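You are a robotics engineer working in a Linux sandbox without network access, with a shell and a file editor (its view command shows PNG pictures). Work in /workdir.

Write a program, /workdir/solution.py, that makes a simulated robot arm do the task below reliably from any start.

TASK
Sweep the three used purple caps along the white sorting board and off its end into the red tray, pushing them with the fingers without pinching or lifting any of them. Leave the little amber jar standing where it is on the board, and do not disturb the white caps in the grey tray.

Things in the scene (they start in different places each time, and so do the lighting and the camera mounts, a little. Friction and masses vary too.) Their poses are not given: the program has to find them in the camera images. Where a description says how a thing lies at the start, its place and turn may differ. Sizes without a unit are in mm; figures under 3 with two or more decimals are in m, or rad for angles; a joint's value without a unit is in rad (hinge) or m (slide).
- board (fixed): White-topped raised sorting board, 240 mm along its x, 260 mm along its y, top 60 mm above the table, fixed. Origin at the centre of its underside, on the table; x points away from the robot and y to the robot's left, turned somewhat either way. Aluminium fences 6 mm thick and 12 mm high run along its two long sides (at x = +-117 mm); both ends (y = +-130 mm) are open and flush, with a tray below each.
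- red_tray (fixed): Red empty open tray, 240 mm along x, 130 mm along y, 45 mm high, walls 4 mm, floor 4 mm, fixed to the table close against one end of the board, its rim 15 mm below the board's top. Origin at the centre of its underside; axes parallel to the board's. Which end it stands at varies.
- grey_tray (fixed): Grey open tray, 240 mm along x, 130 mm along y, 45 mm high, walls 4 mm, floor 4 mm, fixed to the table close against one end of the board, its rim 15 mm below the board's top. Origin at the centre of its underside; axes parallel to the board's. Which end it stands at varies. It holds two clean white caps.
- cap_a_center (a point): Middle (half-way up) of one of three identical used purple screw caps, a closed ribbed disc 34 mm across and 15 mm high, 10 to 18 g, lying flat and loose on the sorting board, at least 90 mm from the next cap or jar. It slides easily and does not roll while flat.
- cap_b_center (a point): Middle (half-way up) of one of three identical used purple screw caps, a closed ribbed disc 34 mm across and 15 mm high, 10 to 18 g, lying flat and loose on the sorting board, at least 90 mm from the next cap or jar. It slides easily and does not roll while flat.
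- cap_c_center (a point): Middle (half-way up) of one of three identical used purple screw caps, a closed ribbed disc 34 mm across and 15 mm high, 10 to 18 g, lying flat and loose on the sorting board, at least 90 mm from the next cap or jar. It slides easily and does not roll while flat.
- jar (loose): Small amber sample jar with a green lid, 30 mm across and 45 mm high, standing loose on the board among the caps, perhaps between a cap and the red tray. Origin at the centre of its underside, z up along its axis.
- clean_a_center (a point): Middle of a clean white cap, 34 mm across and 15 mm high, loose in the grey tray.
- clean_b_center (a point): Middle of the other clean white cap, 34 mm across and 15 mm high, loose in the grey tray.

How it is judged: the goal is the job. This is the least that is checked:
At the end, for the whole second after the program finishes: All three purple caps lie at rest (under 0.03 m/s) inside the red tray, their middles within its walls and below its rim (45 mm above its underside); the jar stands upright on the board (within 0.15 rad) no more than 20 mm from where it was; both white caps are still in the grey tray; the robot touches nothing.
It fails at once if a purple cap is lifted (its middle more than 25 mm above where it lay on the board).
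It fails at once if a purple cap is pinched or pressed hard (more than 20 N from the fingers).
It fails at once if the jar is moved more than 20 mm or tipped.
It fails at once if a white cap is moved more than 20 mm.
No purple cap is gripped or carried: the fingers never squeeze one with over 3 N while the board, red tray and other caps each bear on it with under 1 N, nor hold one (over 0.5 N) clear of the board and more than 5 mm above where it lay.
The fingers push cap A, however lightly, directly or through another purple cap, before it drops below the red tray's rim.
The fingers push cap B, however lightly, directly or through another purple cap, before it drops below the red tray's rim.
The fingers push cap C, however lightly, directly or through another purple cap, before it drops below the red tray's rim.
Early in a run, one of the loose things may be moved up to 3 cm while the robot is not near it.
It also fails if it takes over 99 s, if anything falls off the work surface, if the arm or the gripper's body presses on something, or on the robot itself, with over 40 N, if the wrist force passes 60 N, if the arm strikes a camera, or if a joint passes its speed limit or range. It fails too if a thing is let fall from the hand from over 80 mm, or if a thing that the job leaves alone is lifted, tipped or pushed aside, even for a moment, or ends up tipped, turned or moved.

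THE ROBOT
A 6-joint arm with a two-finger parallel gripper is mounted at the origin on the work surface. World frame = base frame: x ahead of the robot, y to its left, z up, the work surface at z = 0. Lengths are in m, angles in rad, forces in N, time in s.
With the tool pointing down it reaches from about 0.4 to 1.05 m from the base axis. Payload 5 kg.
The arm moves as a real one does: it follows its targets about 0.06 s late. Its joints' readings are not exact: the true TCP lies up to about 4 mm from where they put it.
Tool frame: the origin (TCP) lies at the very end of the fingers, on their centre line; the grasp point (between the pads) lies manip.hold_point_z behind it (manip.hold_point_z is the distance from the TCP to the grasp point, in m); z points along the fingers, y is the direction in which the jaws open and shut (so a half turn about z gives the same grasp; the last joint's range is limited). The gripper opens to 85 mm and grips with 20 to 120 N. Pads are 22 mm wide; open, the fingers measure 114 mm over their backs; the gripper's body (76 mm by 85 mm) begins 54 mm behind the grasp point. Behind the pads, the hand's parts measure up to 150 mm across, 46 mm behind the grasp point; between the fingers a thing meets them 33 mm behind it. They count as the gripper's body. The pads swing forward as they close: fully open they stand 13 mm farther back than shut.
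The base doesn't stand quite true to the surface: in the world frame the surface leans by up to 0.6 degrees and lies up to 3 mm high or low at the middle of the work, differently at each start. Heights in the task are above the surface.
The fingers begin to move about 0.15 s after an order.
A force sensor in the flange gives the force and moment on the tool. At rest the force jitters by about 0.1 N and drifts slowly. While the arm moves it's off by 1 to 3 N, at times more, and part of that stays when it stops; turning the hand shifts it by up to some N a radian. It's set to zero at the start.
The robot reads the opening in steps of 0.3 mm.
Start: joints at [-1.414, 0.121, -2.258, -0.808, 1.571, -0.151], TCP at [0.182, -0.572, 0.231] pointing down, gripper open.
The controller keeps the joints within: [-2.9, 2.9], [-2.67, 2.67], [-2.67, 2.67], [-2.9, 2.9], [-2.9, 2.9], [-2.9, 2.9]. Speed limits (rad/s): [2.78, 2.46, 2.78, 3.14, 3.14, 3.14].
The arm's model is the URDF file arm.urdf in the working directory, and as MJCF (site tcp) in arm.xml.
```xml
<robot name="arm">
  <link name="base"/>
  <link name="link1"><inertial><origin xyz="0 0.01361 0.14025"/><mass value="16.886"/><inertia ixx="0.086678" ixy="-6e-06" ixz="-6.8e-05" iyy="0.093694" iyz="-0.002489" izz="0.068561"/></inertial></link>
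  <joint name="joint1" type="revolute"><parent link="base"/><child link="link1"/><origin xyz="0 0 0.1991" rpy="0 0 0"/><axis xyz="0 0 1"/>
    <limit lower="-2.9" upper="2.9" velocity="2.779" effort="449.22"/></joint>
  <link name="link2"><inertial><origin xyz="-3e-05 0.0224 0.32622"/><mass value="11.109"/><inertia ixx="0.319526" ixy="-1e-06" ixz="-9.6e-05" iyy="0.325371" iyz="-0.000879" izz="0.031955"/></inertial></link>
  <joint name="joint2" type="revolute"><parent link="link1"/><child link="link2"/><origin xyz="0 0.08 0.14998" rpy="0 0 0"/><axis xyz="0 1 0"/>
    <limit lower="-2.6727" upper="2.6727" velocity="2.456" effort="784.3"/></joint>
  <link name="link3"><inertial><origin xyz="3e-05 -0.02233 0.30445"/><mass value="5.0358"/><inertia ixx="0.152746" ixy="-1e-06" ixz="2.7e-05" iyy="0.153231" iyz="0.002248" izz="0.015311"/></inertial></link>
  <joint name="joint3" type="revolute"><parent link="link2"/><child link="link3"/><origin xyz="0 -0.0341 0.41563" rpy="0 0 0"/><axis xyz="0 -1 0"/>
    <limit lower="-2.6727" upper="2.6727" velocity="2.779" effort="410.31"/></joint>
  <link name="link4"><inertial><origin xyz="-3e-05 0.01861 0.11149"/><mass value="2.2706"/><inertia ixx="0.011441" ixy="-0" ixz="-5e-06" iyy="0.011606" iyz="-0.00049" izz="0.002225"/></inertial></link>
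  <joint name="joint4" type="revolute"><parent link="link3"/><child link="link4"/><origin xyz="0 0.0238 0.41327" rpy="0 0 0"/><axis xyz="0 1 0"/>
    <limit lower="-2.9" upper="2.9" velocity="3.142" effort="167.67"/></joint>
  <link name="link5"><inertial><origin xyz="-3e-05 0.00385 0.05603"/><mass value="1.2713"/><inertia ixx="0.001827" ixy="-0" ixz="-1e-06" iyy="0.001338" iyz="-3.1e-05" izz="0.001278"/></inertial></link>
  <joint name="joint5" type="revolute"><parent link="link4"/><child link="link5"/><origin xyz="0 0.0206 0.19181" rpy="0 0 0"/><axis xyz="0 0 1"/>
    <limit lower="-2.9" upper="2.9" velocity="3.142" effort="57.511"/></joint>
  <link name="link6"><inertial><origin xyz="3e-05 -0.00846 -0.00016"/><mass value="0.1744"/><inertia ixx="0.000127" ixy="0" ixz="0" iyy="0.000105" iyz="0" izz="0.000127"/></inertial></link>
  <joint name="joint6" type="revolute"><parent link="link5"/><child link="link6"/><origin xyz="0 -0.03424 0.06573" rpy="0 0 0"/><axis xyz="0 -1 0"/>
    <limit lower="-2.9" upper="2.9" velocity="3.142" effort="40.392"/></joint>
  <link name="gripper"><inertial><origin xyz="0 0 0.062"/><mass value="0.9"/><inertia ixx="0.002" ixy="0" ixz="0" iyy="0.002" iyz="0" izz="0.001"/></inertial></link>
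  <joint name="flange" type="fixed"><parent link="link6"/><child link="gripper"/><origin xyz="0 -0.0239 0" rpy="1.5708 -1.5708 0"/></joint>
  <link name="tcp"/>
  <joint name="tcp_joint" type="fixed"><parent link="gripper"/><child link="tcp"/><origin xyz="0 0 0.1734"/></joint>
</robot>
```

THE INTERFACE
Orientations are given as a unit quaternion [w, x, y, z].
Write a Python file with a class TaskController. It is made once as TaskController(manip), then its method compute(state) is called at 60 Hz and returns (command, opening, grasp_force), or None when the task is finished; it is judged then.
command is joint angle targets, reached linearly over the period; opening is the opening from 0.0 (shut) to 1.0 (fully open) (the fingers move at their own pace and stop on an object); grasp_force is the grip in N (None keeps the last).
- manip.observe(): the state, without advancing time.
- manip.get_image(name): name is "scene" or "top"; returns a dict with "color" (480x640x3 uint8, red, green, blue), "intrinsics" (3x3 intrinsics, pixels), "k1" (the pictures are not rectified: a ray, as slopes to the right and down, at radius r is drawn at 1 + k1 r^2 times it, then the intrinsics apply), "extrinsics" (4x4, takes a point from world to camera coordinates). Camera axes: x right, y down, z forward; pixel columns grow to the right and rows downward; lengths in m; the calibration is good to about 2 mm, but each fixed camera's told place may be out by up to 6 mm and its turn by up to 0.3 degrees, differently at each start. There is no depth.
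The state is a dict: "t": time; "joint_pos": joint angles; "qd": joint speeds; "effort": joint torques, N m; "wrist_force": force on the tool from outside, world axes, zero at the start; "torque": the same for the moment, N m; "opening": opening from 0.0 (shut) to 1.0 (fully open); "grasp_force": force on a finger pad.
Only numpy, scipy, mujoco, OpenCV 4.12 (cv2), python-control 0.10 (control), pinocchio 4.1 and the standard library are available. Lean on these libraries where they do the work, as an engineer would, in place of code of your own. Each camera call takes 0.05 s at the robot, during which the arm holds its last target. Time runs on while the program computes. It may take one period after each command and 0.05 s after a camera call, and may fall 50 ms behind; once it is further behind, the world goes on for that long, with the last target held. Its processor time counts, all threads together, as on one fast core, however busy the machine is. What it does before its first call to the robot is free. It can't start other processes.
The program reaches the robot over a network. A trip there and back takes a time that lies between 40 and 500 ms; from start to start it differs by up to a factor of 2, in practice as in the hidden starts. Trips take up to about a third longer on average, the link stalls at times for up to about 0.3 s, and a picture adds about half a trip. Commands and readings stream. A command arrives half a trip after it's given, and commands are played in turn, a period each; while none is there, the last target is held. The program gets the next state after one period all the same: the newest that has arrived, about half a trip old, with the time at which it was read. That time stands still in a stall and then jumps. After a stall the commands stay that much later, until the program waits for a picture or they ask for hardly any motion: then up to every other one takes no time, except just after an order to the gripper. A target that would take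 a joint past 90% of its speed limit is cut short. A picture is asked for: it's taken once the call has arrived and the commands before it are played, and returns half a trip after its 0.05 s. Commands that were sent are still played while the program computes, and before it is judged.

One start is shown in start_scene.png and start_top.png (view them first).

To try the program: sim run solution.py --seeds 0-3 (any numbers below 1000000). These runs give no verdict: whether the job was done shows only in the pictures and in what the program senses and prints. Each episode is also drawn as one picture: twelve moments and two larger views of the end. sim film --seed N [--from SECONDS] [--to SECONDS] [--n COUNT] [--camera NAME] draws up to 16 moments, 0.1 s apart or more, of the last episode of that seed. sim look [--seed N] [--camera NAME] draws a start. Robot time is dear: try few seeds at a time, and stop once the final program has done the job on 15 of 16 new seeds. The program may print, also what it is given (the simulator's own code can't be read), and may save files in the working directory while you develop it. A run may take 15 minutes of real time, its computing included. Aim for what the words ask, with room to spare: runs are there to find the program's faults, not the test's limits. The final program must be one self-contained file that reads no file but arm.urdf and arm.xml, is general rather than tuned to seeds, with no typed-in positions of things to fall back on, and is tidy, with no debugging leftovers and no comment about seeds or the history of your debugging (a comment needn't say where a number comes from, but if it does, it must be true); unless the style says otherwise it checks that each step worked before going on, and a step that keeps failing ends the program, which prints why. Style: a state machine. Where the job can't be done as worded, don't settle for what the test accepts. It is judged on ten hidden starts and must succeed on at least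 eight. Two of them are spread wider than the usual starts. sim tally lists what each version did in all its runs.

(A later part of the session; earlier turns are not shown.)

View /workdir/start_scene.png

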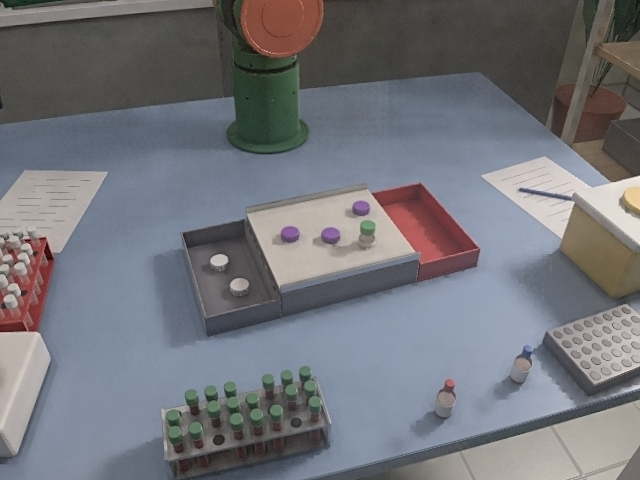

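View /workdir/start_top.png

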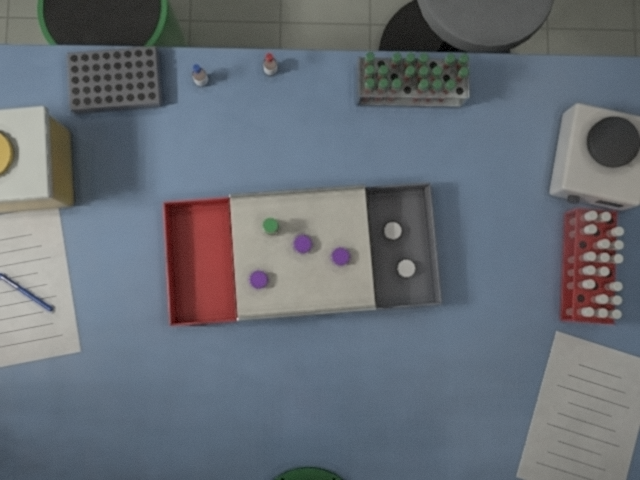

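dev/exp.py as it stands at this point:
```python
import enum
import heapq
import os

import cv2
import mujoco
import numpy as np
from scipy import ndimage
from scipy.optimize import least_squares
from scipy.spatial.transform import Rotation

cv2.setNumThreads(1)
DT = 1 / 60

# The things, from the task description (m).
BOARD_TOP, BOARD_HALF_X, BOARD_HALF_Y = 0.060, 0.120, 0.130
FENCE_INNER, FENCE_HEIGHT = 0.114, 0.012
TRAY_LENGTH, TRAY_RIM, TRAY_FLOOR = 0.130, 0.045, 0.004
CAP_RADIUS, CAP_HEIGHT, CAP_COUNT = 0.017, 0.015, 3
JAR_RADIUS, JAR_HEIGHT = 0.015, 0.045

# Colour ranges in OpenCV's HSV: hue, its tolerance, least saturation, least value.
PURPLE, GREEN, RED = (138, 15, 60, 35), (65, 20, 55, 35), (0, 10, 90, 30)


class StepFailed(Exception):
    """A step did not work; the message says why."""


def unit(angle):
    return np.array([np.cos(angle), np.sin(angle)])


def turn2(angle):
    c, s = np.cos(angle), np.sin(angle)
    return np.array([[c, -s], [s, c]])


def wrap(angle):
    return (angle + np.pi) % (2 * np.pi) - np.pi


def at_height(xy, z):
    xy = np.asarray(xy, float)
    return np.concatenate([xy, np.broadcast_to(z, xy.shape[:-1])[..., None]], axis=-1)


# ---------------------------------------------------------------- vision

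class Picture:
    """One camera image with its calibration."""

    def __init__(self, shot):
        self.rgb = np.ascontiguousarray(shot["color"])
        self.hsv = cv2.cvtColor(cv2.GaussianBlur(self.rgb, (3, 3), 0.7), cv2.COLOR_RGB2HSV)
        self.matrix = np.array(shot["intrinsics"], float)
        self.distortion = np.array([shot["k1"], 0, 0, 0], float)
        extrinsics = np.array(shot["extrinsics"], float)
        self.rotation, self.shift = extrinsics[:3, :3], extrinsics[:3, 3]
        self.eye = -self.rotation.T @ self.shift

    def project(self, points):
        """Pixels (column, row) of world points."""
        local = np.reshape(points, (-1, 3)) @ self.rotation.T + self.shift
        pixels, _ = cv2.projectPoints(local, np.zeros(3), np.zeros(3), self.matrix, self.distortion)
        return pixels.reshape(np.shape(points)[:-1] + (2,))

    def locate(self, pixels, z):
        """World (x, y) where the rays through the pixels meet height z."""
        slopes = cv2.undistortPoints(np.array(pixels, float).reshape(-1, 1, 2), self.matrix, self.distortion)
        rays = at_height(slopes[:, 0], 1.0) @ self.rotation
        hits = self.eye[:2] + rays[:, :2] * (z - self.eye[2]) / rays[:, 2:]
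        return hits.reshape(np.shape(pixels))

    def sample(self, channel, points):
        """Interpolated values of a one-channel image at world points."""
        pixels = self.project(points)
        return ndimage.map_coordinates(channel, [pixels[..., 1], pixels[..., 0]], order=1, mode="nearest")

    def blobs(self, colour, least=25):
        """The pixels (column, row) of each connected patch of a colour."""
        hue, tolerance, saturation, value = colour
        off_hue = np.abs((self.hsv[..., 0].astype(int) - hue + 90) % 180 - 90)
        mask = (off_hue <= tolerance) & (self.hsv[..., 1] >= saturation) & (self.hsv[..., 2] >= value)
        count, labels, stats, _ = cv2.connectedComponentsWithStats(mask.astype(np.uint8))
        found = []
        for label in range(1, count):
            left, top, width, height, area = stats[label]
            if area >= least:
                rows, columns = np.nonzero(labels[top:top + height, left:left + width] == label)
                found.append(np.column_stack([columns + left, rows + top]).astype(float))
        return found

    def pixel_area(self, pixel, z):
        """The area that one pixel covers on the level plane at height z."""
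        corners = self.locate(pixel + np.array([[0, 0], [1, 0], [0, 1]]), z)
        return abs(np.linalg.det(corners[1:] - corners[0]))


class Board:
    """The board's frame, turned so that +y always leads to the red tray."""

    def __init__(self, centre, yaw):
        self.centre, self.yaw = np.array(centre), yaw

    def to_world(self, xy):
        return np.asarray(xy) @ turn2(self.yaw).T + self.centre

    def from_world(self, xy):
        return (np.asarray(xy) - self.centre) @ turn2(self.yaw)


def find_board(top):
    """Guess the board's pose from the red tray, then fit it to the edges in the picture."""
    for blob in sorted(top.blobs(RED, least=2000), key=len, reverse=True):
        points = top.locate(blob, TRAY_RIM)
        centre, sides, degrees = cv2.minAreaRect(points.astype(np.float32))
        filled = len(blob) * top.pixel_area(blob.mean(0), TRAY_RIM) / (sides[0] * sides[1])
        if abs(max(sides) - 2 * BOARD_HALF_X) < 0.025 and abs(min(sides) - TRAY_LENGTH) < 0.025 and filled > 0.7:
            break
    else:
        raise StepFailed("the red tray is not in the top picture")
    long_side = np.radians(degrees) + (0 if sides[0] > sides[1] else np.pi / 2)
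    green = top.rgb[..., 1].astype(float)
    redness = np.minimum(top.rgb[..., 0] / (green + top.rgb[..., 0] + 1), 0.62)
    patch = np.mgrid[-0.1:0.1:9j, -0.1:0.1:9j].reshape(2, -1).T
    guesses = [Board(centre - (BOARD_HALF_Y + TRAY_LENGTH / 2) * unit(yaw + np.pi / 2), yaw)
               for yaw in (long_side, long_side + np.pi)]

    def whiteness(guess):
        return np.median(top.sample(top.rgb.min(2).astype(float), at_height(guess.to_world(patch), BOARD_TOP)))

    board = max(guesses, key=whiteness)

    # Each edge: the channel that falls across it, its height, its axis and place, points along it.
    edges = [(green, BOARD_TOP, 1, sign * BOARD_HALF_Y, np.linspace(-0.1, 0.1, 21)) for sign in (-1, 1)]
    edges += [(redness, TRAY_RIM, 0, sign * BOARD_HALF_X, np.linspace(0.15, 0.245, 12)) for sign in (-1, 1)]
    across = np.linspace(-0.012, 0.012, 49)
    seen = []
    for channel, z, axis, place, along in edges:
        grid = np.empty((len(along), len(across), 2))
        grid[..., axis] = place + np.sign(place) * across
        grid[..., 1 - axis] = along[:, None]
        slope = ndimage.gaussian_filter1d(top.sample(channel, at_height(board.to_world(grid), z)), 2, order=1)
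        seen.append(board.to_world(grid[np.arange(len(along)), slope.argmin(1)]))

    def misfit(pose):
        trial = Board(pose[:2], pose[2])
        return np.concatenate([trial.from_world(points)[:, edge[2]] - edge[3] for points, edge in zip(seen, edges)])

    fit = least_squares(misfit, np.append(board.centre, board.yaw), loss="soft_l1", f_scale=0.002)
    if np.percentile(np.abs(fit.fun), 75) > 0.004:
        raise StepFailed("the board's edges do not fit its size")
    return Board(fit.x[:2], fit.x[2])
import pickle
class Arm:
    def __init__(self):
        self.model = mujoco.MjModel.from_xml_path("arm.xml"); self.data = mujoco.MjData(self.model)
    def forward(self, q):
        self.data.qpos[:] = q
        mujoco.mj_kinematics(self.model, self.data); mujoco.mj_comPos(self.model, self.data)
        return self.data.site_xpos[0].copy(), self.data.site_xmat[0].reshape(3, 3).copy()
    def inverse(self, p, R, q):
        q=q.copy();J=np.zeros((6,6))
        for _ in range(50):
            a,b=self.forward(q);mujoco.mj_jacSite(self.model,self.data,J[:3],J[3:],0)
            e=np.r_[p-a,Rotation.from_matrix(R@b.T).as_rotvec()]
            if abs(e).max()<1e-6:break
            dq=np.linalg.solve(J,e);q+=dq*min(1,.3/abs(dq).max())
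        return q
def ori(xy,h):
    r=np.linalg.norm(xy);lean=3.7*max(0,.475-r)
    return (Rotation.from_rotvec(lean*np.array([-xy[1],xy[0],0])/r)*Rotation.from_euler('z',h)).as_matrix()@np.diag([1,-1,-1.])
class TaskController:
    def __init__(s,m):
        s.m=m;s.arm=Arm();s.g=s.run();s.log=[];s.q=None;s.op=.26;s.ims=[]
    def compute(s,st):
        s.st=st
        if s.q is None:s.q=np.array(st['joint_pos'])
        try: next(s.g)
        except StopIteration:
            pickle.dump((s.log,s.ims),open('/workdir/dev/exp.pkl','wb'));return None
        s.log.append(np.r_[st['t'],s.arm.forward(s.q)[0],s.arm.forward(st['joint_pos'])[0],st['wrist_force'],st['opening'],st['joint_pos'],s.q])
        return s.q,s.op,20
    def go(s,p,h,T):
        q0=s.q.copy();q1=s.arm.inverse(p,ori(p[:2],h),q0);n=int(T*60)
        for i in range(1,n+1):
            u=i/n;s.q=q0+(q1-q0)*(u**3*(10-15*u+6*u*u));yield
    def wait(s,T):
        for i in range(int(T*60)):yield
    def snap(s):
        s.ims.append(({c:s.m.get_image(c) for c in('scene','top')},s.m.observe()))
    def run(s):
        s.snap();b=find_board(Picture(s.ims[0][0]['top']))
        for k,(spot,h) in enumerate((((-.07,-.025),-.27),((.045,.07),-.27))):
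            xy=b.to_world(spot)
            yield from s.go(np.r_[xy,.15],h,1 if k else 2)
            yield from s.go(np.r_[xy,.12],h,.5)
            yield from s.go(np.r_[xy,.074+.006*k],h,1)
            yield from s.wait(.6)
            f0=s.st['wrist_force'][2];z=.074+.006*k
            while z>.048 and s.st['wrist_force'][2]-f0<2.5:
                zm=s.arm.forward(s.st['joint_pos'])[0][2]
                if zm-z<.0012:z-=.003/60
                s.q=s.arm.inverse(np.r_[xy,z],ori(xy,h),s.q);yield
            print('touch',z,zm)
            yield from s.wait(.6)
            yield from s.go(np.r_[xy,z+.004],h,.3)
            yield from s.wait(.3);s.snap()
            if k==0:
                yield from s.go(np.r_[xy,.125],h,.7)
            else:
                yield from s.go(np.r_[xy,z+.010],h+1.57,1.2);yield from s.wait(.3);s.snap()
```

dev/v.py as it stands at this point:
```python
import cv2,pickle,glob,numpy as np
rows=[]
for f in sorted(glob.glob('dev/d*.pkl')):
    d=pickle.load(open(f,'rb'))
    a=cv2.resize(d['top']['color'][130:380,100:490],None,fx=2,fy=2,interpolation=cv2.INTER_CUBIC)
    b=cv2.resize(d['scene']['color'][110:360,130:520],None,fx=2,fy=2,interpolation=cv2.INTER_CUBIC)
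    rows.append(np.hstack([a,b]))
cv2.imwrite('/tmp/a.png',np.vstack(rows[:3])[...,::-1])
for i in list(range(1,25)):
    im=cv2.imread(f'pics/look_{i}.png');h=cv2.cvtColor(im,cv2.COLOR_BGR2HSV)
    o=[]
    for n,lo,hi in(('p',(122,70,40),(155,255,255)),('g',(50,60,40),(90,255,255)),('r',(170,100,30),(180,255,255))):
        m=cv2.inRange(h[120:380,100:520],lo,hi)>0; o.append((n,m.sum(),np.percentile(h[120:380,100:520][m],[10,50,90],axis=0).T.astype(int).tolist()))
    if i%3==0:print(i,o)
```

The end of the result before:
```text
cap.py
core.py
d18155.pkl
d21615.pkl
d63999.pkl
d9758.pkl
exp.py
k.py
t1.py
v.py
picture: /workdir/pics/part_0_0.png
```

```bash
cd /workdir; python - <<'E'
s=open('dev/exp.py').read()
s=s.replace("yield from s.go(np.r_[xy,.074+.006*k],h,1)","yield from s.go(np.r_[xy,.063+.003*k],h,1)").replace("z=.074+.006*k","z=.063+.003*k;off=s.arm.forward(s.st['joint_pos'])[0][2]-z")
s=s.replace("if zm-z<.0012:z-=.003/60","if zm-off-z<.0004:z-=.001/60")
s=s.replace("print('touch',z,zm)\n            yield from s.wait(.6)","print('touch',z,zm,off)\n            yield from s.wait(.3)")
s=s.replace("        return s.q,s.op,20","        if len(s.log)%60==0:pickle.dump(s.log,open('/workdir/dev/log.pkl','wb'))\n        return s.q,s.op,20")
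open('dev/exp.py','w').write(s)
E
sim run dev/exp.py --seeds 0; python - <<'E'
import pickle,numpy as np,cv2
np.set_printoptions(linewidth=200,suppress=True,precision=2)
L,ims=pickle.load(open('dev/exp.pkl','rb'));L=np.array(L)
for r in L[::5]:
    if r[3]<.07:print(np.r_[r[0],r[3]*1e3,r[6]*1e3,(r[4:6]-r[1:3])*1e3,r[7:11]])
o=[cv2.resize(d['scene']['color'][140:290,215:375],None,fx=4,fy=4,interpolation=cv2.INTER_CUBIC) for d,_ in ims[1:]]
t=[cv2.resize(d['top']['color'][130:330,220:433],(640,600),interpolation=cv2.INTER_CUBIC) for d,_ in ims[1:]]
cv2.imwrite('/tmp/a.png',np.vstack([np.hstack(o),np.hstack(t)])[...,::-1])
E
```

View /tmp/a.png

```text
seed 0: ran (27.3 s)
  peaks (forces smoothed over 0.04 s; joint_speed as a share of its limit): {'wrist_N': 21.3, 'joint_speed': 0.78}
  printed:
    touch 0.0594000000000004 0.05985982589322986 0.0017997112895320189
    touch 0.06061666666666726 0.06112896144956917 0.002280935055257144
seed 0 drawn, picture: /workdir/pics/film_6_0.png
1 run
[  4.28  67.97 118.22   2.13  -0.76  -7.16  -2.06   1.02   0.26]
[  4.37  64.52 108.3    2.24  -0.62  -8.54  -1.91  -0.43   0.26]
[ 4.45 63.15 96.48  1.34 -0.39 -6.65 -1.67 -1.23  0.26]
[ 4.5  63.   89.52  0.66 -0.25 -7.29 -2.45 -0.86  0.26]
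[ 4.61 63.   76.31 -0.61  0.03 -7.8  -1.41 -0.19  0.26]
[ 4.7  63.   67.59 -1.5   0.23 -7.72 -2.66  0.4   0.26]
[ 4.78 63.   62.86 -1.89  0.31 -7.92 -3.08 -0.4   0.26]
[ 4.85 63.   60.78 -1.74  0.28 -7.37 -2.72 -0.78  0.26]
[ 4.93 63.   61.18 -1.02  0.12 -7.12 -1.21 -0.6   0.26]
[ 5.03 63.   63.03 -0.04 -0.04 -7.66 -2.19 -0.51  0.26]
[ 5.12 63.   64.71  0.81 -0.16 -8.19 -2.27 -0.42  0.26]
[ 5.2  62.93 65.16  1.03 -0.19 -8.32 -2.66 -0.31  0.26]
[ 5.28 62.93 65.16  1.03 -0.18 -7.96 -2.6  -0.18  0.26]
[ 5.36 62.93 65.16  1.03 -0.18 -8.14 -2.51  0.17  0.26]
[ 5.45 62.93 65.16  1.03 -0.18 -8.13 -2.52 -0.03  0.26]
[ 5.53 62.93 65.16  1.03 -0.18 -8.09 -2.69 -0.42  0.26]
[ 5.61 62.93 65.16  1.03 -0.19 -8.   -2.48  0.05  0.26]
[ 5.68 62.93 65.16  1.03 -0.18 -7.99 -2.64  0.07  0.26]
[ 5.78 62.87 64.91  1.03 -0.18 -7.85 -2.69  0.04  0.26]
[ 5.86 62.78 64.34  0.8  -0.13 -7.34 -1.92 -0.29  0.26]
[ 5.92 62.7  63.77  0.51 -0.07 -7.01 -2.46  0.01  0.26]
[ 6.02 62.62 63.22  0.23 -0.01 -7.48 -1.71 -0.35  0.26]
[ 6.11 62.53 63.03  0.14  0.01 -7.45 -1.77 -0.5   0.26]
[ 6.19 62.45 63.05  0.16  0.   -7.38 -1.86 -0.92  0.26]
[ 6.28 62.37 63.03  0.19 -0.   -7.63 -1.79 -0.94  0.26]
[ 6.37 62.28 62.88  0.14  0.01 -7.2  -1.86 -0.6   0.26]
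[ 6.43 62.2  62.73  0.08  0.02 -7.28 -1.93 -0.39  0.26]
[ 6.53 62.12 62.55  0.01  0.04 -7.42 -2.04 -0.51  0.26]
[ 6.62 62.03 62.45 -0.01  0.04 -7.37 -1.53 -0.21  0.26]
[ 6.7  61.95 62.38 -0.02  0.05 -7.15 -1.6  -0.23  0.26]
[ 6.78 61.87 62.29 -0.05  0.05 -7.49 -1.82 -0.3   0.26]
[ 6.86 61.78 62.19 -0.07  0.06 -7.84 -1.58 -0.45  0.26]
[ 6.95 61.7  62.09 -0.09  0.06 -7.83 -1.44 -0.    0.26]
[ 7.03 61.62 62.05 -0.02  0.05 -7.57 -1.71 -0.65  0.26]
[ 7.08 61.53 62.04  0.05  0.03 -7.52 -1.65 -0.54  0.26]
[ 7.15 61.45 62.01  0.1   0.02 -7.93 -1.55 -0.3   0.26]
[ 7.28 61.37 61.85  0.06  0.03 -7.38 -1.39 -0.67  0.26]
[ 7.36 61.28 61.75  0.03  0.03 -7.36 -1.84 -0.55  0.26]
[ 7.44 61.2  61.66  0.01  0.04 -7.54 -1.85 -0.66  0.26]
[ 7.52 61.12 61.58 -0.01  0.04 -7.1  -1.83 -0.49  0.26]
[ 7.62 61.03 61.44 -0.05  0.05 -6.96 -1.55 -0.42  0.26]
[ 7.7  60.95 61.34 -0.08  0.06 -6.93 -1.57 -0.52  0.26]
[ 7.77 60.87 61.29 -0.09  0.06 -6.71 -1.47 -0.6   0.26]
[ 7.87 60.78 61.23  0.    0.04 -6.65 -1.56 -0.35  0.26]
[ 7.95 60.7  61.17  0.08  0.02 -6.66 -1.44 -0.48  0.26]
[ 8.01 60.62 61.12  0.09  0.02 -6.82 -1.69 -0.29  0.26]
[ 8.12 60.53 61.    0.05  0.03 -6.75 -1.39 -0.26  0.26]
[ 8.17 60.45 60.95  0.04  0.03 -6.84 -1.52 -0.27  0.26]
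[ 8.28 60.37 60.84  0.02  0.04 -6.72 -1.57 -0.25  0.26]
[ 8.35 60.28 60.74 -0.01  0.04 -7.22 -2.1   0.47  0.26]
[ 8.43 60.2  60.61 -0.05  0.05 -7.35 -2.12  0.17  0.26]
[ 8.53 60.12 60.51 -0.08  0.06 -7.27 -1.82  0.05  0.26]
[ 8.61 60.03 60.45 -0.08  0.06 -7.16 -2.06 -0.    0.26]
[ 8.68 59.95 60.41 -0.04  0.05 -7.26 -2.04 -0.15  0.26]
[ 8.78 59.87 60.37  0.08  0.02 -6.84 -1.77 -0.09  0.26]
[ 8.87 59.78 60.28  0.09  0.02 -7.29 -1.78 -0.15  0.26]
[ 8.93 59.7  60.19  0.06  0.03 -7.25 -1.94  0.31  0.26]
[ 9.03 59.62 60.05  0.02  0.04 -7.5  -2.32  0.16  0.26]
[ 9.11 59.53 59.97 -0.    0.04 -7.82 -2.48 -0.02  0.26]
[ 9.18 59.45 59.9  -0.02  0.05 -7.73 -2.31  0.23  0.26]
[ 9.28 59.4  59.84 -0.01  0.04 -8.05 -2.07  2.22  0.26]
[ 9.36 59.4  59.81  0.01  0.04 -9.2  -1.31  4.57  0.26]
[  9.44  59.4   59.79   0.04   0.04 -12.12  -0.63   7.96   0.26]
[  9.52  59.4   59.76   0.09   0.04 -15.09   0.1   11.28   0.26]
[  9.59  59.71  59.74   0.1    0.04 -16.67   0.72  13.61   0.26]
[  9.7   61.4   59.72   0.12   0.04 -19.01   1.14  16.97   0.26]
[  9.77  63.09  59.72   0.14   0.04 -19.71   1.36  17.43   0.26]
[  9.87  63.4   59.71   0.13   0.03 -19.48   1.25  17.04   0.26]
[  9.93  63.4   59.72   0.14   0.03 -19.62   1.37  17.17   0.26]
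[  9.99  63.4   59.72   0.14   0.04 -19.41   1.32  17.37   0.26]
[ 10.1   63.4   59.8    0.03   0.04 -10.92  -1.05   7.71   0.26]
[11.41 63.6  63.26 -0.17  0.08 -7.57 -2.41 -0.12  0.26]
[11.51 66.55 63.26 -0.45  0.14 -7.66 -2.16 -0.27  0.26]
[ 14.4   67.42 112.81   4.44  -1.62  -6.46  -3.79   1.2    0.26]
[ 14.48  66.14 103.21   4.04  -1.44  -7.78  -1.7    1.79   0.26]
[14.59 66.   89.7   2.71 -0.86 -7.16 -1.91  0.06  0.26]
[14.67 66.   81.15  1.69 -0.42 -7.45 -1.64  1.22  0.26]
[14.74 66.   73.85  0.62  0.04 -7.48 -2.72  0.36  0.26]
[14.82 66.   67.76 -0.47  0.52 -8.15 -1.9   0.7   0.26]
[14.93 66.   64.18 -1.18  0.82 -7.17 -2.55 -0.26  0.26]
[15.   66.   64.38 -0.83  0.59 -7.99 -2.13  0.05  0.26]
[15.08 66.   66.18  0.22  0.05 -8.24 -1.39  0.87  0.26]
[15.18 66.   68.08  1.35 -0.5  -7.88 -2.11  0.94  0.26]
[15.26 65.93 68.63  1.66 -0.68 -7.65 -2.36  0.76  0.26]
[15.32 65.93 68.63  1.66 -0.7  -7.36 -2.54  0.71  0.26]
[15.43 65.93 68.64  1.66 -0.73 -7.33 -2.47  0.72  0.26]
[15.51 65.92 68.6   1.55 -0.7  -7.8  -2.56  0.43  0.26]
[15.57 65.87 68.56  1.47 -0.66 -7.65 -2.84  0.77  0.26]
[15.68 65.87 68.55  1.48 -0.67 -6.97 -2.6   0.48  0.26]
[15.73 65.78 68.28  1.33 -0.61 -6.53 -2.22  0.7   0.26]
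[15.82 65.7  67.43  0.83 -0.38 -7.84 -2.07  0.12  0.26]
[15.92 65.62 66.56  0.31 -0.16 -7.57 -1.38  0.18  0.26]
[15.99 65.53 66.09  0.05 -0.04 -7.92 -1.43  0.68  0.26]
[16.07 65.45 65.86 -0.08  0.01 -7.49 -1.6   0.83  0.26]
[16.18 65.37 65.86 -0.06  0.   -7.57 -1.56  0.71  0.26]
[16.24 65.28 65.87 -0.01 -0.02 -7.57 -1.74  0.89  0.26]
[16.32 65.2  65.75 -0.04 -0.   -7.9  -1.74  0.97  0.26]
[16.39 65.12 65.61 -0.09  0.02 -8.01 -1.97  0.93  0.26]
[16.51 65.03 65.39 -0.17  0.05 -7.28 -1.5   0.49  0.26]
[16.58 64.95 65.29 -0.19  0.06 -7.28 -1.64  0.64  0.26]
[16.65 64.87 65.23 -0.2   0.07 -7.45 -1.51  0.57  0.26]
[16.71 64.78 65.18 -0.22  0.07 -7.32 -1.35  0.61  0.26]
[16.82 64.7  65.14 -0.18  0.05 -7.23 -1.53  0.22  0.26]
[16.92 64.62 64.99 -0.21  0.07 -7.2  -1.91  0.44  0.26]
[17.   64.53 64.86 -0.26  0.09 -7.22 -2.32  0.52  0.26]
[17.08 64.45 64.77 -0.27  0.1  -7.13 -2.03  1.    0.26]
[17.16 64.37 64.72 -0.26  0.09 -7.44 -2.01  0.89  0.26]
[17.21 64.28 64.67 -0.26  0.09 -7.14 -1.96  0.46  0.26]
[17.34 64.2  64.48 -0.31  0.11 -7.19 -2.34  0.48  0.26]
[17.41 64.12 64.41 -0.33  0.12 -7.03 -2.5   0.35  0.26]
[17.49 64.03 64.35 -0.32  0.12 -7.43 -2.92  0.37  0.26]
[17.57 63.95 64.27 -0.32  0.12 -7.79 -2.83  0.04  0.26]
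[17.68 63.87 64.14 -0.36  0.13 -7.87 -2.83 -0.21  0.26]
[17.76 63.78 64.11 -0.26  0.09 -8.14 -2.37  0.14  0.26]
[17.84 63.7  64.11 -0.08  0.01 -7.9  -1.86  0.24  0.26]
[17.93 63.62 64.06 -0.01 -0.02 -7.79 -1.95  0.11  0.26]
[18.   63.53 63.98 -0.01 -0.02 -7.61 -1.87  0.56  0.26]
[18.07 63.45 63.92 -0.02 -0.01 -7.53 -1.71  0.73  0.26]
[18.17 63.37 63.81 -0.03 -0.01 -7.3  -1.78  0.34  0.26]
[18.23 63.28 63.74 -0.04 -0.   -7.65 -2.5   0.36  0.26]
[18.34 63.2  63.58 -0.08  0.01 -7.4  -2.73  0.24  0.26]
[18.4  63.12 63.52 -0.1   0.02 -7.21 -2.56  0.36  0.26]
[18.5  63.03 63.44 -0.1   0.02 -7.51 -2.83  0.76  0.26]
[18.57 62.95 63.41 -0.01 -0.02 -7.43 -2.5   1.14  0.26]
[18.68 62.87 63.36  0.1  -0.07 -7.3  -2.26  0.63  0.26]
[18.73 62.78 63.3   0.1  -0.07 -7.6  -2.03  0.61  0.26]
[18.84 62.7  63.17  0.08 -0.06 -7.79 -2.21  0.12  0.26]
[18.92 62.62 63.07  0.05 -0.05 -7.27 -2.42  0.39  0.26]
[19.   62.53 62.98  0.04 -0.04 -7.4  -3.06  0.48  0.26]
[19.09 62.45 62.9   0.03 -0.03 -7.07 -2.96  0.29  0.26]
[19.17 62.37 62.82  0.01 -0.03 -6.84 -2.29  0.49  0.26]
[19.24 62.28 62.76 -0.   -0.02 -7.37 -2.09  0.58  0.26]
[19.32 62.2  62.7   0.01 -0.03 -7.25 -2.31  0.27  0.26]
[19.43 62.12 62.56 -0.02 -0.01 -7.29 -2.24  0.27  0.26]
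[19.49 62.03 62.47 -0.04 -0.01 -6.97 -2.52  0.39  0.26]
[19.58 61.95 62.34 -0.07  0.01 -6.68 -1.83  0.5   0.26]
[19.68 61.87 62.25 -0.1   0.02 -7.04 -1.9   0.68  0.26]
[19.73 61.78 62.21 -0.1   0.02 -6.85 -1.82  1.19  0.26]
[19.82 61.7  62.17 -0.08  0.01 -7.11 -2.05  1.14  0.26]
[19.92 61.62 62.06 -0.07  0.01 -6.91 -1.99  0.95  0.26]
[20.   61.53 61.98  0.02 -0.03 -7.   -1.66  1.1   0.26]
[20.08 61.45 61.9   0.06 -0.05 -7.31 -1.41  0.99  0.26]
[20.16 61.37 61.84  0.06 -0.05 -6.89 -1.47  1.03  0.26]
[20.21 61.28 61.8   0.06 -0.05 -7.18 -1.4   1.    0.26]
[20.33 61.2  61.68  0.05 -0.04 -7.11 -1.66  1.09  0.26]
[20.42 61.12 61.59  0.03 -0.04 -7.06 -1.98  1.05  0.26]
[20.49 61.03 61.5   0.02 -0.03 -7.08 -2.03  0.64  0.26]
[20.56 60.95 61.42  0.   -0.02 -6.65 -2.05  0.84  0.26]
[20.66 60.87 61.29 -0.01  0.03 -6.55 -2.22  0.66  0.26]
[20.76 60.78 61.23  0.    0.02 -6.55 -2.34  1.91  0.26]
[20.83 60.7  61.18  0.01  0.02 -7.1  -2.46  3.32  0.26]
[20.93 60.62 61.13  0.02  0.01 -7.59 -2.15  3.55  0.26]
[21.01 60.62 61.07  0.03  0.01 -7.97 -1.92  5.36  0.26]
[21.09 60.62 61.01  0.11 -0.02 -9.55 -1.44  7.08  0.26]
[ 21.17  60.62  60.93   0.12  -0.03 -10.8   -0.78  10.24   0.26]
[ 21.26  60.66  60.88   0.15  -0.04 -12.24  -0.25  12.85   0.26]
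[ 21.33  61.81  60.83   0.16  -0.04 -13.46   0.59  15.79   0.26]
[ 21.42  63.78  60.8    0.17  -0.05 -14.67   1.09  17.5    0.26]
[ 21.51  64.61  60.81   0.18  -0.05 -14.69   1.16  17.43   0.26]
[ 21.59  64.62  60.81   0.18  -0.05 -14.46   0.78  17.31   0.26]
[ 21.67  64.62  60.81   0.18  -0.05 -14.4    1.06  17.36   0.26]
[ 21.76  64.62  60.82   0.14  -0.04 -12.82   0.81  16.78   0.26]
[21.84 64.62 61.22 -0.31  0.15 -5.16 -2.39  3.09  0.26]
[23.12 64.65 64.27 -0.15  0.07 -7.41 -2.29  1.01  0.26]
[23.23 64.78 64.27 -0.15  0.07 -7.47 -1.89  0.79  0.26]
[23.3  65.08 64.22 -0.26  0.12 -7.16 -2.02  0.77  0.26]
[23.37 65.53 64.18 -0.35  0.15 -7.07 -2.02  0.89  0.26]
[23.46 66.13 64.18 -0.37  0.16 -7.16 -2.16  0.82  0.26]
[23.54 66.85 64.17 -0.38  0.17 -6.93 -1.97  0.73  0.26]
[23.64 67.62 64.07 -0.49  0.22 -8.13 -2.56  0.59  0.26]
[23.72 68.39 63.98 -0.61  0.27 -8.12 -2.57  1.18  0.26]
[23.81 69.1  64.08 -0.7   0.31 -6.62 -2.37  0.47  0.26]
[23.87 69.7  64.33 -0.7   0.31 -9.06 -3.43  1.04  0.26]
```

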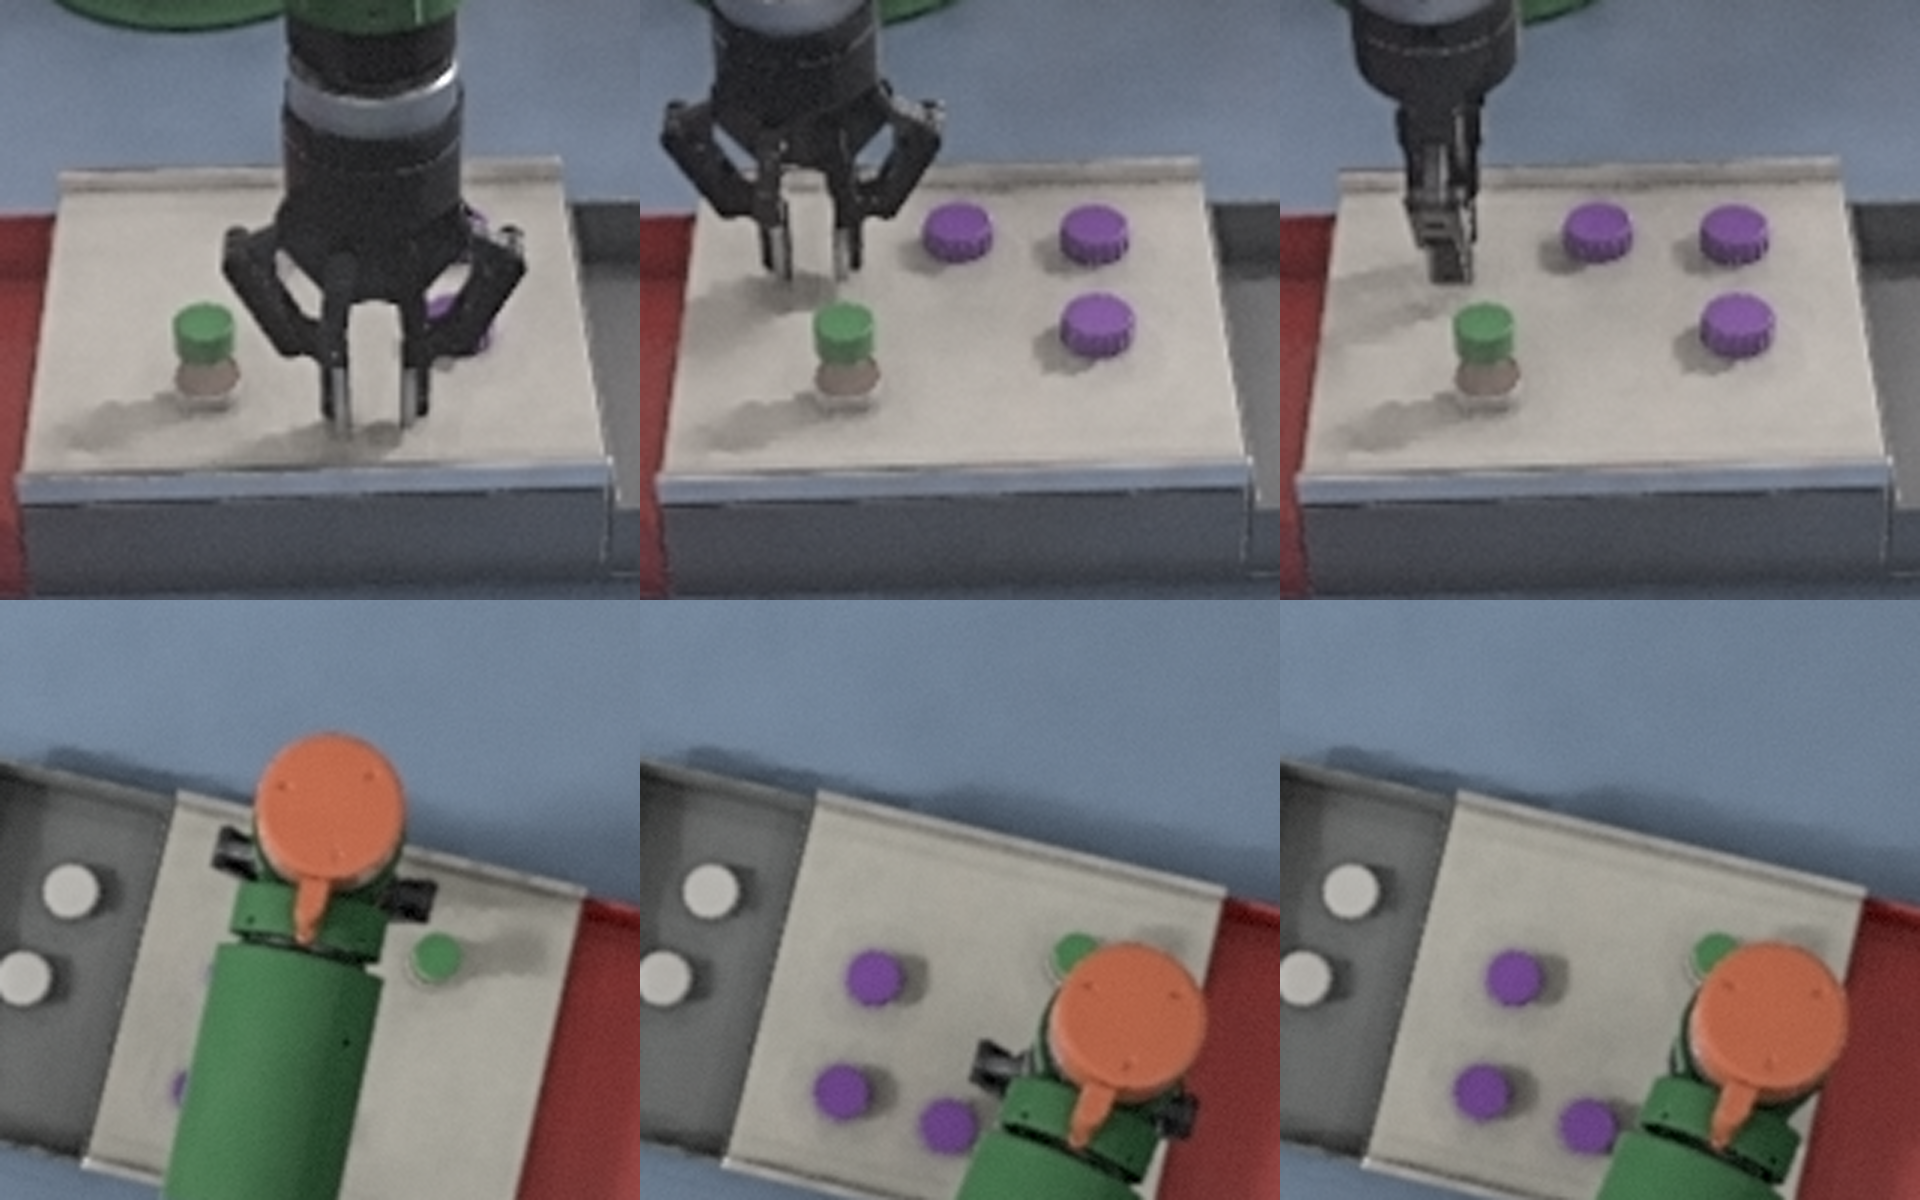

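```bash
cd /workdir; python - <<'E'
import pickle,numpy as np,cv2
np.set_printoptions(linewidth=200,suppress=True,precision=2)
L,ims=pickle.load(open('dev/exp.pkl','rb'));L=np.array(L)
q=L[:,11:17];c=L[:,17:23]
for i in list(range(130,330,4)):
    print(i,round(L[i,0],2),((c[i]-c[215])*1e3)[:4],((q[i]-c[215])*1e3)[:4],(L[i,[3,6]]*1e3))
exec(open('dev/exp.py').read())
arm=Arm()
for d,st in ims[1:]:
    t=Picture(d['top']);p,R=arm.forward(st['joint_pos'])
    for b in t.blobs((9,8,110,110),500):
        print(len(b),b.mean(0),np.median(t.hsv[b[:,1].astype(int),b[:,0].astype(int)],0))
        m=np.zeros((480,640),np.uint8);m[b[:,1].astype(int),b[:,0].astype(int)]=1
        m=cv2.morphologyEx(m,cv2.MORPH_OPEN,cv2.getStructuringElement(cv2.MORPH_ELLIPSE,(25,25)))
        if m.sum()==0:continue
        cc=np.argwhere(m).mean(0)[::-1]
        for h in(.26,.28,.3,.32):
            P=p-R[:,2]*h;print('  ',h,(t.locate(cc,P[2])-P[:2])*1e3,np.sqrt(m.sum()*t.pixel_area(cc,P[2])/np.pi)*1e3)
d,st=ims[1];cv2.imwrite('/tmp/a.png',np.hstack([d['scene']['color'],ims[2][0]['scene']['color']])[...,::-1])
s=Picture(d['scene']);p,R=arm.forward(st['joint_pos'])
print([(h,s.project(p-R[:,2]*h).round(1)) for h in(0,.26,.28,.3,.32)])
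for b in s.blobs((9,8,110,110),300):print(len(b),b.mean(0),b.min(0),b.max(0))
E
```

View /tmp/a.png

```text
130 3.2 [   0.   -265.98   -9.38  256.59] [ -22.5  -294.31   -3.98  289.95] [142.14 151.76]
134 3.25 [   0.   -242.78  -10.46  232.32] [ -10.97 -292.86   -5.37  287.12] [134.98 151.06]
138 3.32 [   0.   -219.58  -11.53  208.05] [  -1.38 -291.68   -6.78  284.55] [127.83 150.43]
142 3.38 [   0.   -202.56  -12.32  190.24] [   1.04 -291.43   -7.39  283.61] [122.59 150.26]
146 3.46 [   0.   -194.96  -12.67  182.29] [   0.74 -291.43   -7.64  283.21] [120.26 150.25]
150 3.5 [  -0.   -194.12  -12.71  181.41] [   0.05 -291.28   -7.65  282.51] [120.   150.35]
154 3.6 [  -0.   -193.14  -12.65  180.49] [  -1.3  -283.67   -7.99  268.27] [119.71 149.62]
158 3.67 [  -0.   -188.96  -12.37  176.59] [  -1.44 -266.86   -8.82  247.15] [118.5  145.32]
162 3.72 [  -0.   -180.24  -11.8   168.44] [  -1.44 -245.43   -9.92  227.09] [115.96 138.04]
166 3.8 [  -0.   -166.61  -10.91  155.7 ] [  -1.45 -214.4   -11.49  201.16] [111.99 126.73]
170 3.86 [  -0.   -148.47   -9.72  138.75] [  -1.46 -194.1   -12.52  187.18] [106.69 118.58]
174 3.92 [  -0.   -126.84   -8.3   118.53] [  -1.46 -181.52  -13.2   181.37] [100.36 112.81]
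178 4.0 [  -0.   -103.12   -6.75   96.37] [  -1.45 -182.2   -13.28  181.21] [ 93.4  113.19]
182 4.05 [  0.   -78.98  -5.17  73.81] [  -1.45 -187.2   -13.26  180.94] [ 86.29 116.04]
186 4.11 [  0.   -56.11  -3.67  52.44] [  -1.34 -192.43  -13.24  178.12] [ 79.56 119.69]
190 4.2 [  0.   -36.07  -2.36  33.71] [  -0.9  -191.55  -13.22  169.06] [ 73.64 121.55]
194 4.26 [  0.   -20.09  -1.32  18.78] [  -0.59 -182.48  -12.81  158.58] [ 68.93 119.36]
198 4.33 [ 0.   -8.91 -0.58  8.33] [  -0.3  -160.45  -11.23  139.79] [ 65.63 112.53]
202 4.4 [ 0.   -2.57 -0.17  2.4 ] [  -0.19 -134.01   -9.31  119.79] [ 63.76 103.66]
206 4.47 [ 0.   -0.22 -0.01  0.21] [  -0.18 -105.61   -7.51   97.88] [63.07 94.11]
210 4.5 [0. 0. 0. 0.] [ -0.18 -91.64  -6.71  86.58] [63.   89.52]
214 4.59 [0. 0. 0. 0.] [ -0.18 -56.01  -4.69  56.27] [63.   78.15]
218 4.67 [0. 0. 0. 0.] [ -0.18 -31.26  -3.17  34.58] [63.   70.45]
222 4.73 [0. 0. 0. 0.] [ -0.18 -14.04  -1.99  19.39] [63.   65.17]
226 4.79 [0. 0. 0. 0.] [-0.18 -3.73 -1.14  9.83] [63.   62.17]
230 4.85 [0. 0. 0. 0.] [-0.18  1.91 -0.56  3.76] [63.   60.78]
234 4.92 [0. 0. 0. 0.] [-0.18  3.27 -0.2   0.59] [63.   60.96]
238 4.97 [0. 0. 0. 0.] [-0.17  2.15 -0.11  0.06] [63.   61.75]
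242 5.06 [0. 0. 0. 0.] [-0.04 -1.45 -0.09  0.05] [63.   63.77]
246 5.12 [ 0.    0.06  0.01 -0.05] [ 0.03 -3.3  -0.09  0.05] [62.98 64.8 ]
250 5.2 [ 0.    0.23  0.03 -0.2 ] [ 0.07 -3.96 -0.09  0.05] [62.93 65.16]
254 5.27 [ 0.    0.23  0.03 -0.2 ] [ 0.07 -3.96 -0.1   0.05] [62.93 65.16]
258 5.32 [ 0.    0.23  0.03 -0.2 ] [ 0.07 -3.95 -0.1   0.05] [62.93 65.16]
262 5.4 [ 0.    0.23  0.03 -0.2 ] [ 0.07 -3.95 -0.1   0.05] [62.93 65.16]
266 5.47 [ 0.    0.23  0.03 -0.2 ] [ 0.07 -3.96 -0.1   0.05] [62.93 65.16]
270 5.53 [ 0.    0.23  0.03 -0.2 ] [ 0.07 -3.95 -0.1   0.05] [62.93 65.16]
274 5.59 [ 0.    0.23  0.03 -0.2 ] [ 0.07 -3.96 -0.1   0.05] [62.93 65.16]
278 5.65 [ 0.    0.23  0.03 -0.2 ] [ 0.07 -3.95 -0.1   0.05] [62.93 65.16]
282 5.73 [ 0.    0.29  0.04 -0.25] [ 0.07 -3.75  0.   -0.05] [62.92 65.11]
286 5.8 [-0.    0.52  0.07 -0.45] [ 0.07 -3.07  0.17 -0.14] [62.85 64.81]
290 5.86 [-0.    0.75  0.1  -0.65] [ 0.07 -2.2   0.24 -0.15] [62.78 64.34]
294 5.91 [-0.    0.98  0.13 -0.85] [ 0.07 -1.41  0.24 -0.14] [62.72 63.91]
298 6.0 [-0.    1.21  0.16 -1.05] [ 0.07 -0.31  0.24 -0.14] [62.65 63.29]
302 6.05 [-0.    1.44  0.19 -1.24] [ 0.07  0.02  0.24 -0.14] [62.58 63.11]
306 6.12 [-0.    1.67  0.23 -1.44] [ 0.07  0.18  0.24 -0.14] [62.52 63.02]
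310 6.19 [-0.    1.9   0.26 -1.64] [ 0.07  0.2   0.24 -0.29] [62.45 63.05]
314 6.26 [-0.    2.13  0.29 -1.84] [ 0.07  0.31  0.24 -0.55] [62.38 63.05]
318 6.33 [-0.    2.36  0.32 -2.04] [ 0.07  0.6   0.24 -0.78] [62.32 62.95]
322 6.39 [-0.    2.59  0.35 -2.24] [ 0.07  0.9   0.24 -0.93] [62.25 62.82]
326 6.45 [-0.    2.82  0.38 -2.44] [ 0.07  1.21  0.24 -1.11] [62.18 62.69]
1917 [329.19 202.12] [  8. 151. 189.]
   0.26 [11.55  0.57] 34.71066318525732
   0.28 [7.69 0.98] 33.923959936859035
   0.3 [3.82 1.4 ] 33.1372566884595
   0.32 [-0.04  1.81] 32.35055344006126
4634 [434.77 304.08] [  1. 146. 135.]
   0.26 [-187.14 -146.8 ] 21.327285737408626
   0.28 [-186.5  -143.05] 20.843911366841162
   0.3 [-185.86 -139.29] 20.36053699627368
   0.32 [-185.22 -135.53] 19.877162625706635
1016 [388.85 384.75] [  7. 153. 129.]
   0.26 [-254.44  -80.29] 22.598458343991165
   0.28 [-252.27  -78.04] 22.086273356538136
   0.3 [-250.11  -75.79] 21.574088369085338
   0.32 [-247.94  -73.54] 21.061903381632337
652 [381.19 420.01] [  7. 158. 119.]
3546 [137.13 451.72] [  8. 162. 135.]
   0.26 [-343.84  272.79] 45.36866724547786
   0.28 [-339.64  267.03] 44.34040461312705
   0.3 [-335.45  261.28] 43.31214198077492
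   0.32 [-331.26  255.53] 42.28387934842276
6046 [416.27 292.77] [  1. 149. 138.]
   0.26 [10.43 -4.03] 36.39826817566498
   0.28 [ 6.39 -1.34] 35.58139542472486
   0.3 [2.34 1.35] 34.76452267378471
   0.32 [-1.7   4.03] 33.94764992284386
607 [408.82 467.56] [  7. 160. 119.]
   0.26 [-268.87  -34.75] 16.789675947206298
   0.28 [-266.64  -31.37] 16.41287151485789
   0.3 [-264.42  -28.  ] 16.036067082510005
   0.32 [-262.2   -24.62] 15.659262650161757
3308 [434.53 310.12] [  1. 145. 121.]
2271 [383.86 271.75] [  8. 151. 175.]
   0.26 [10.67 -4.19] 36.1968681755922
   0.28 [ 6.63 -1.49] 35.37861946345776
   0.3 [2.58 1.21] 34.560370751323
   0.32 [-1.47  3.91] 33.742122039189276
594 [409.6  467.62] [  7. 162. 118.]
   0.26 [-267.74  -34.54] 15.914390681397705
   0.28 [-265.5   -31.15] 15.554637743207328
   0.3 [-263.25  -27.76] 15.194884805017123
   0.32 [-261.01  -24.37] 14.83513186682657
[(0, array([308.6, 249.6])), (0.26, array([307.9, 121.6])), (0.28, array([307.8, 109.9])), (0.3, array([307.8,  97.8])), (0.32, array([307.7,  85.4]))]
606 [227.75  56.77] [218.  40.] [238.  75.]
1191 [306.98  98.06] [286.  77.] [327. 118.]
```

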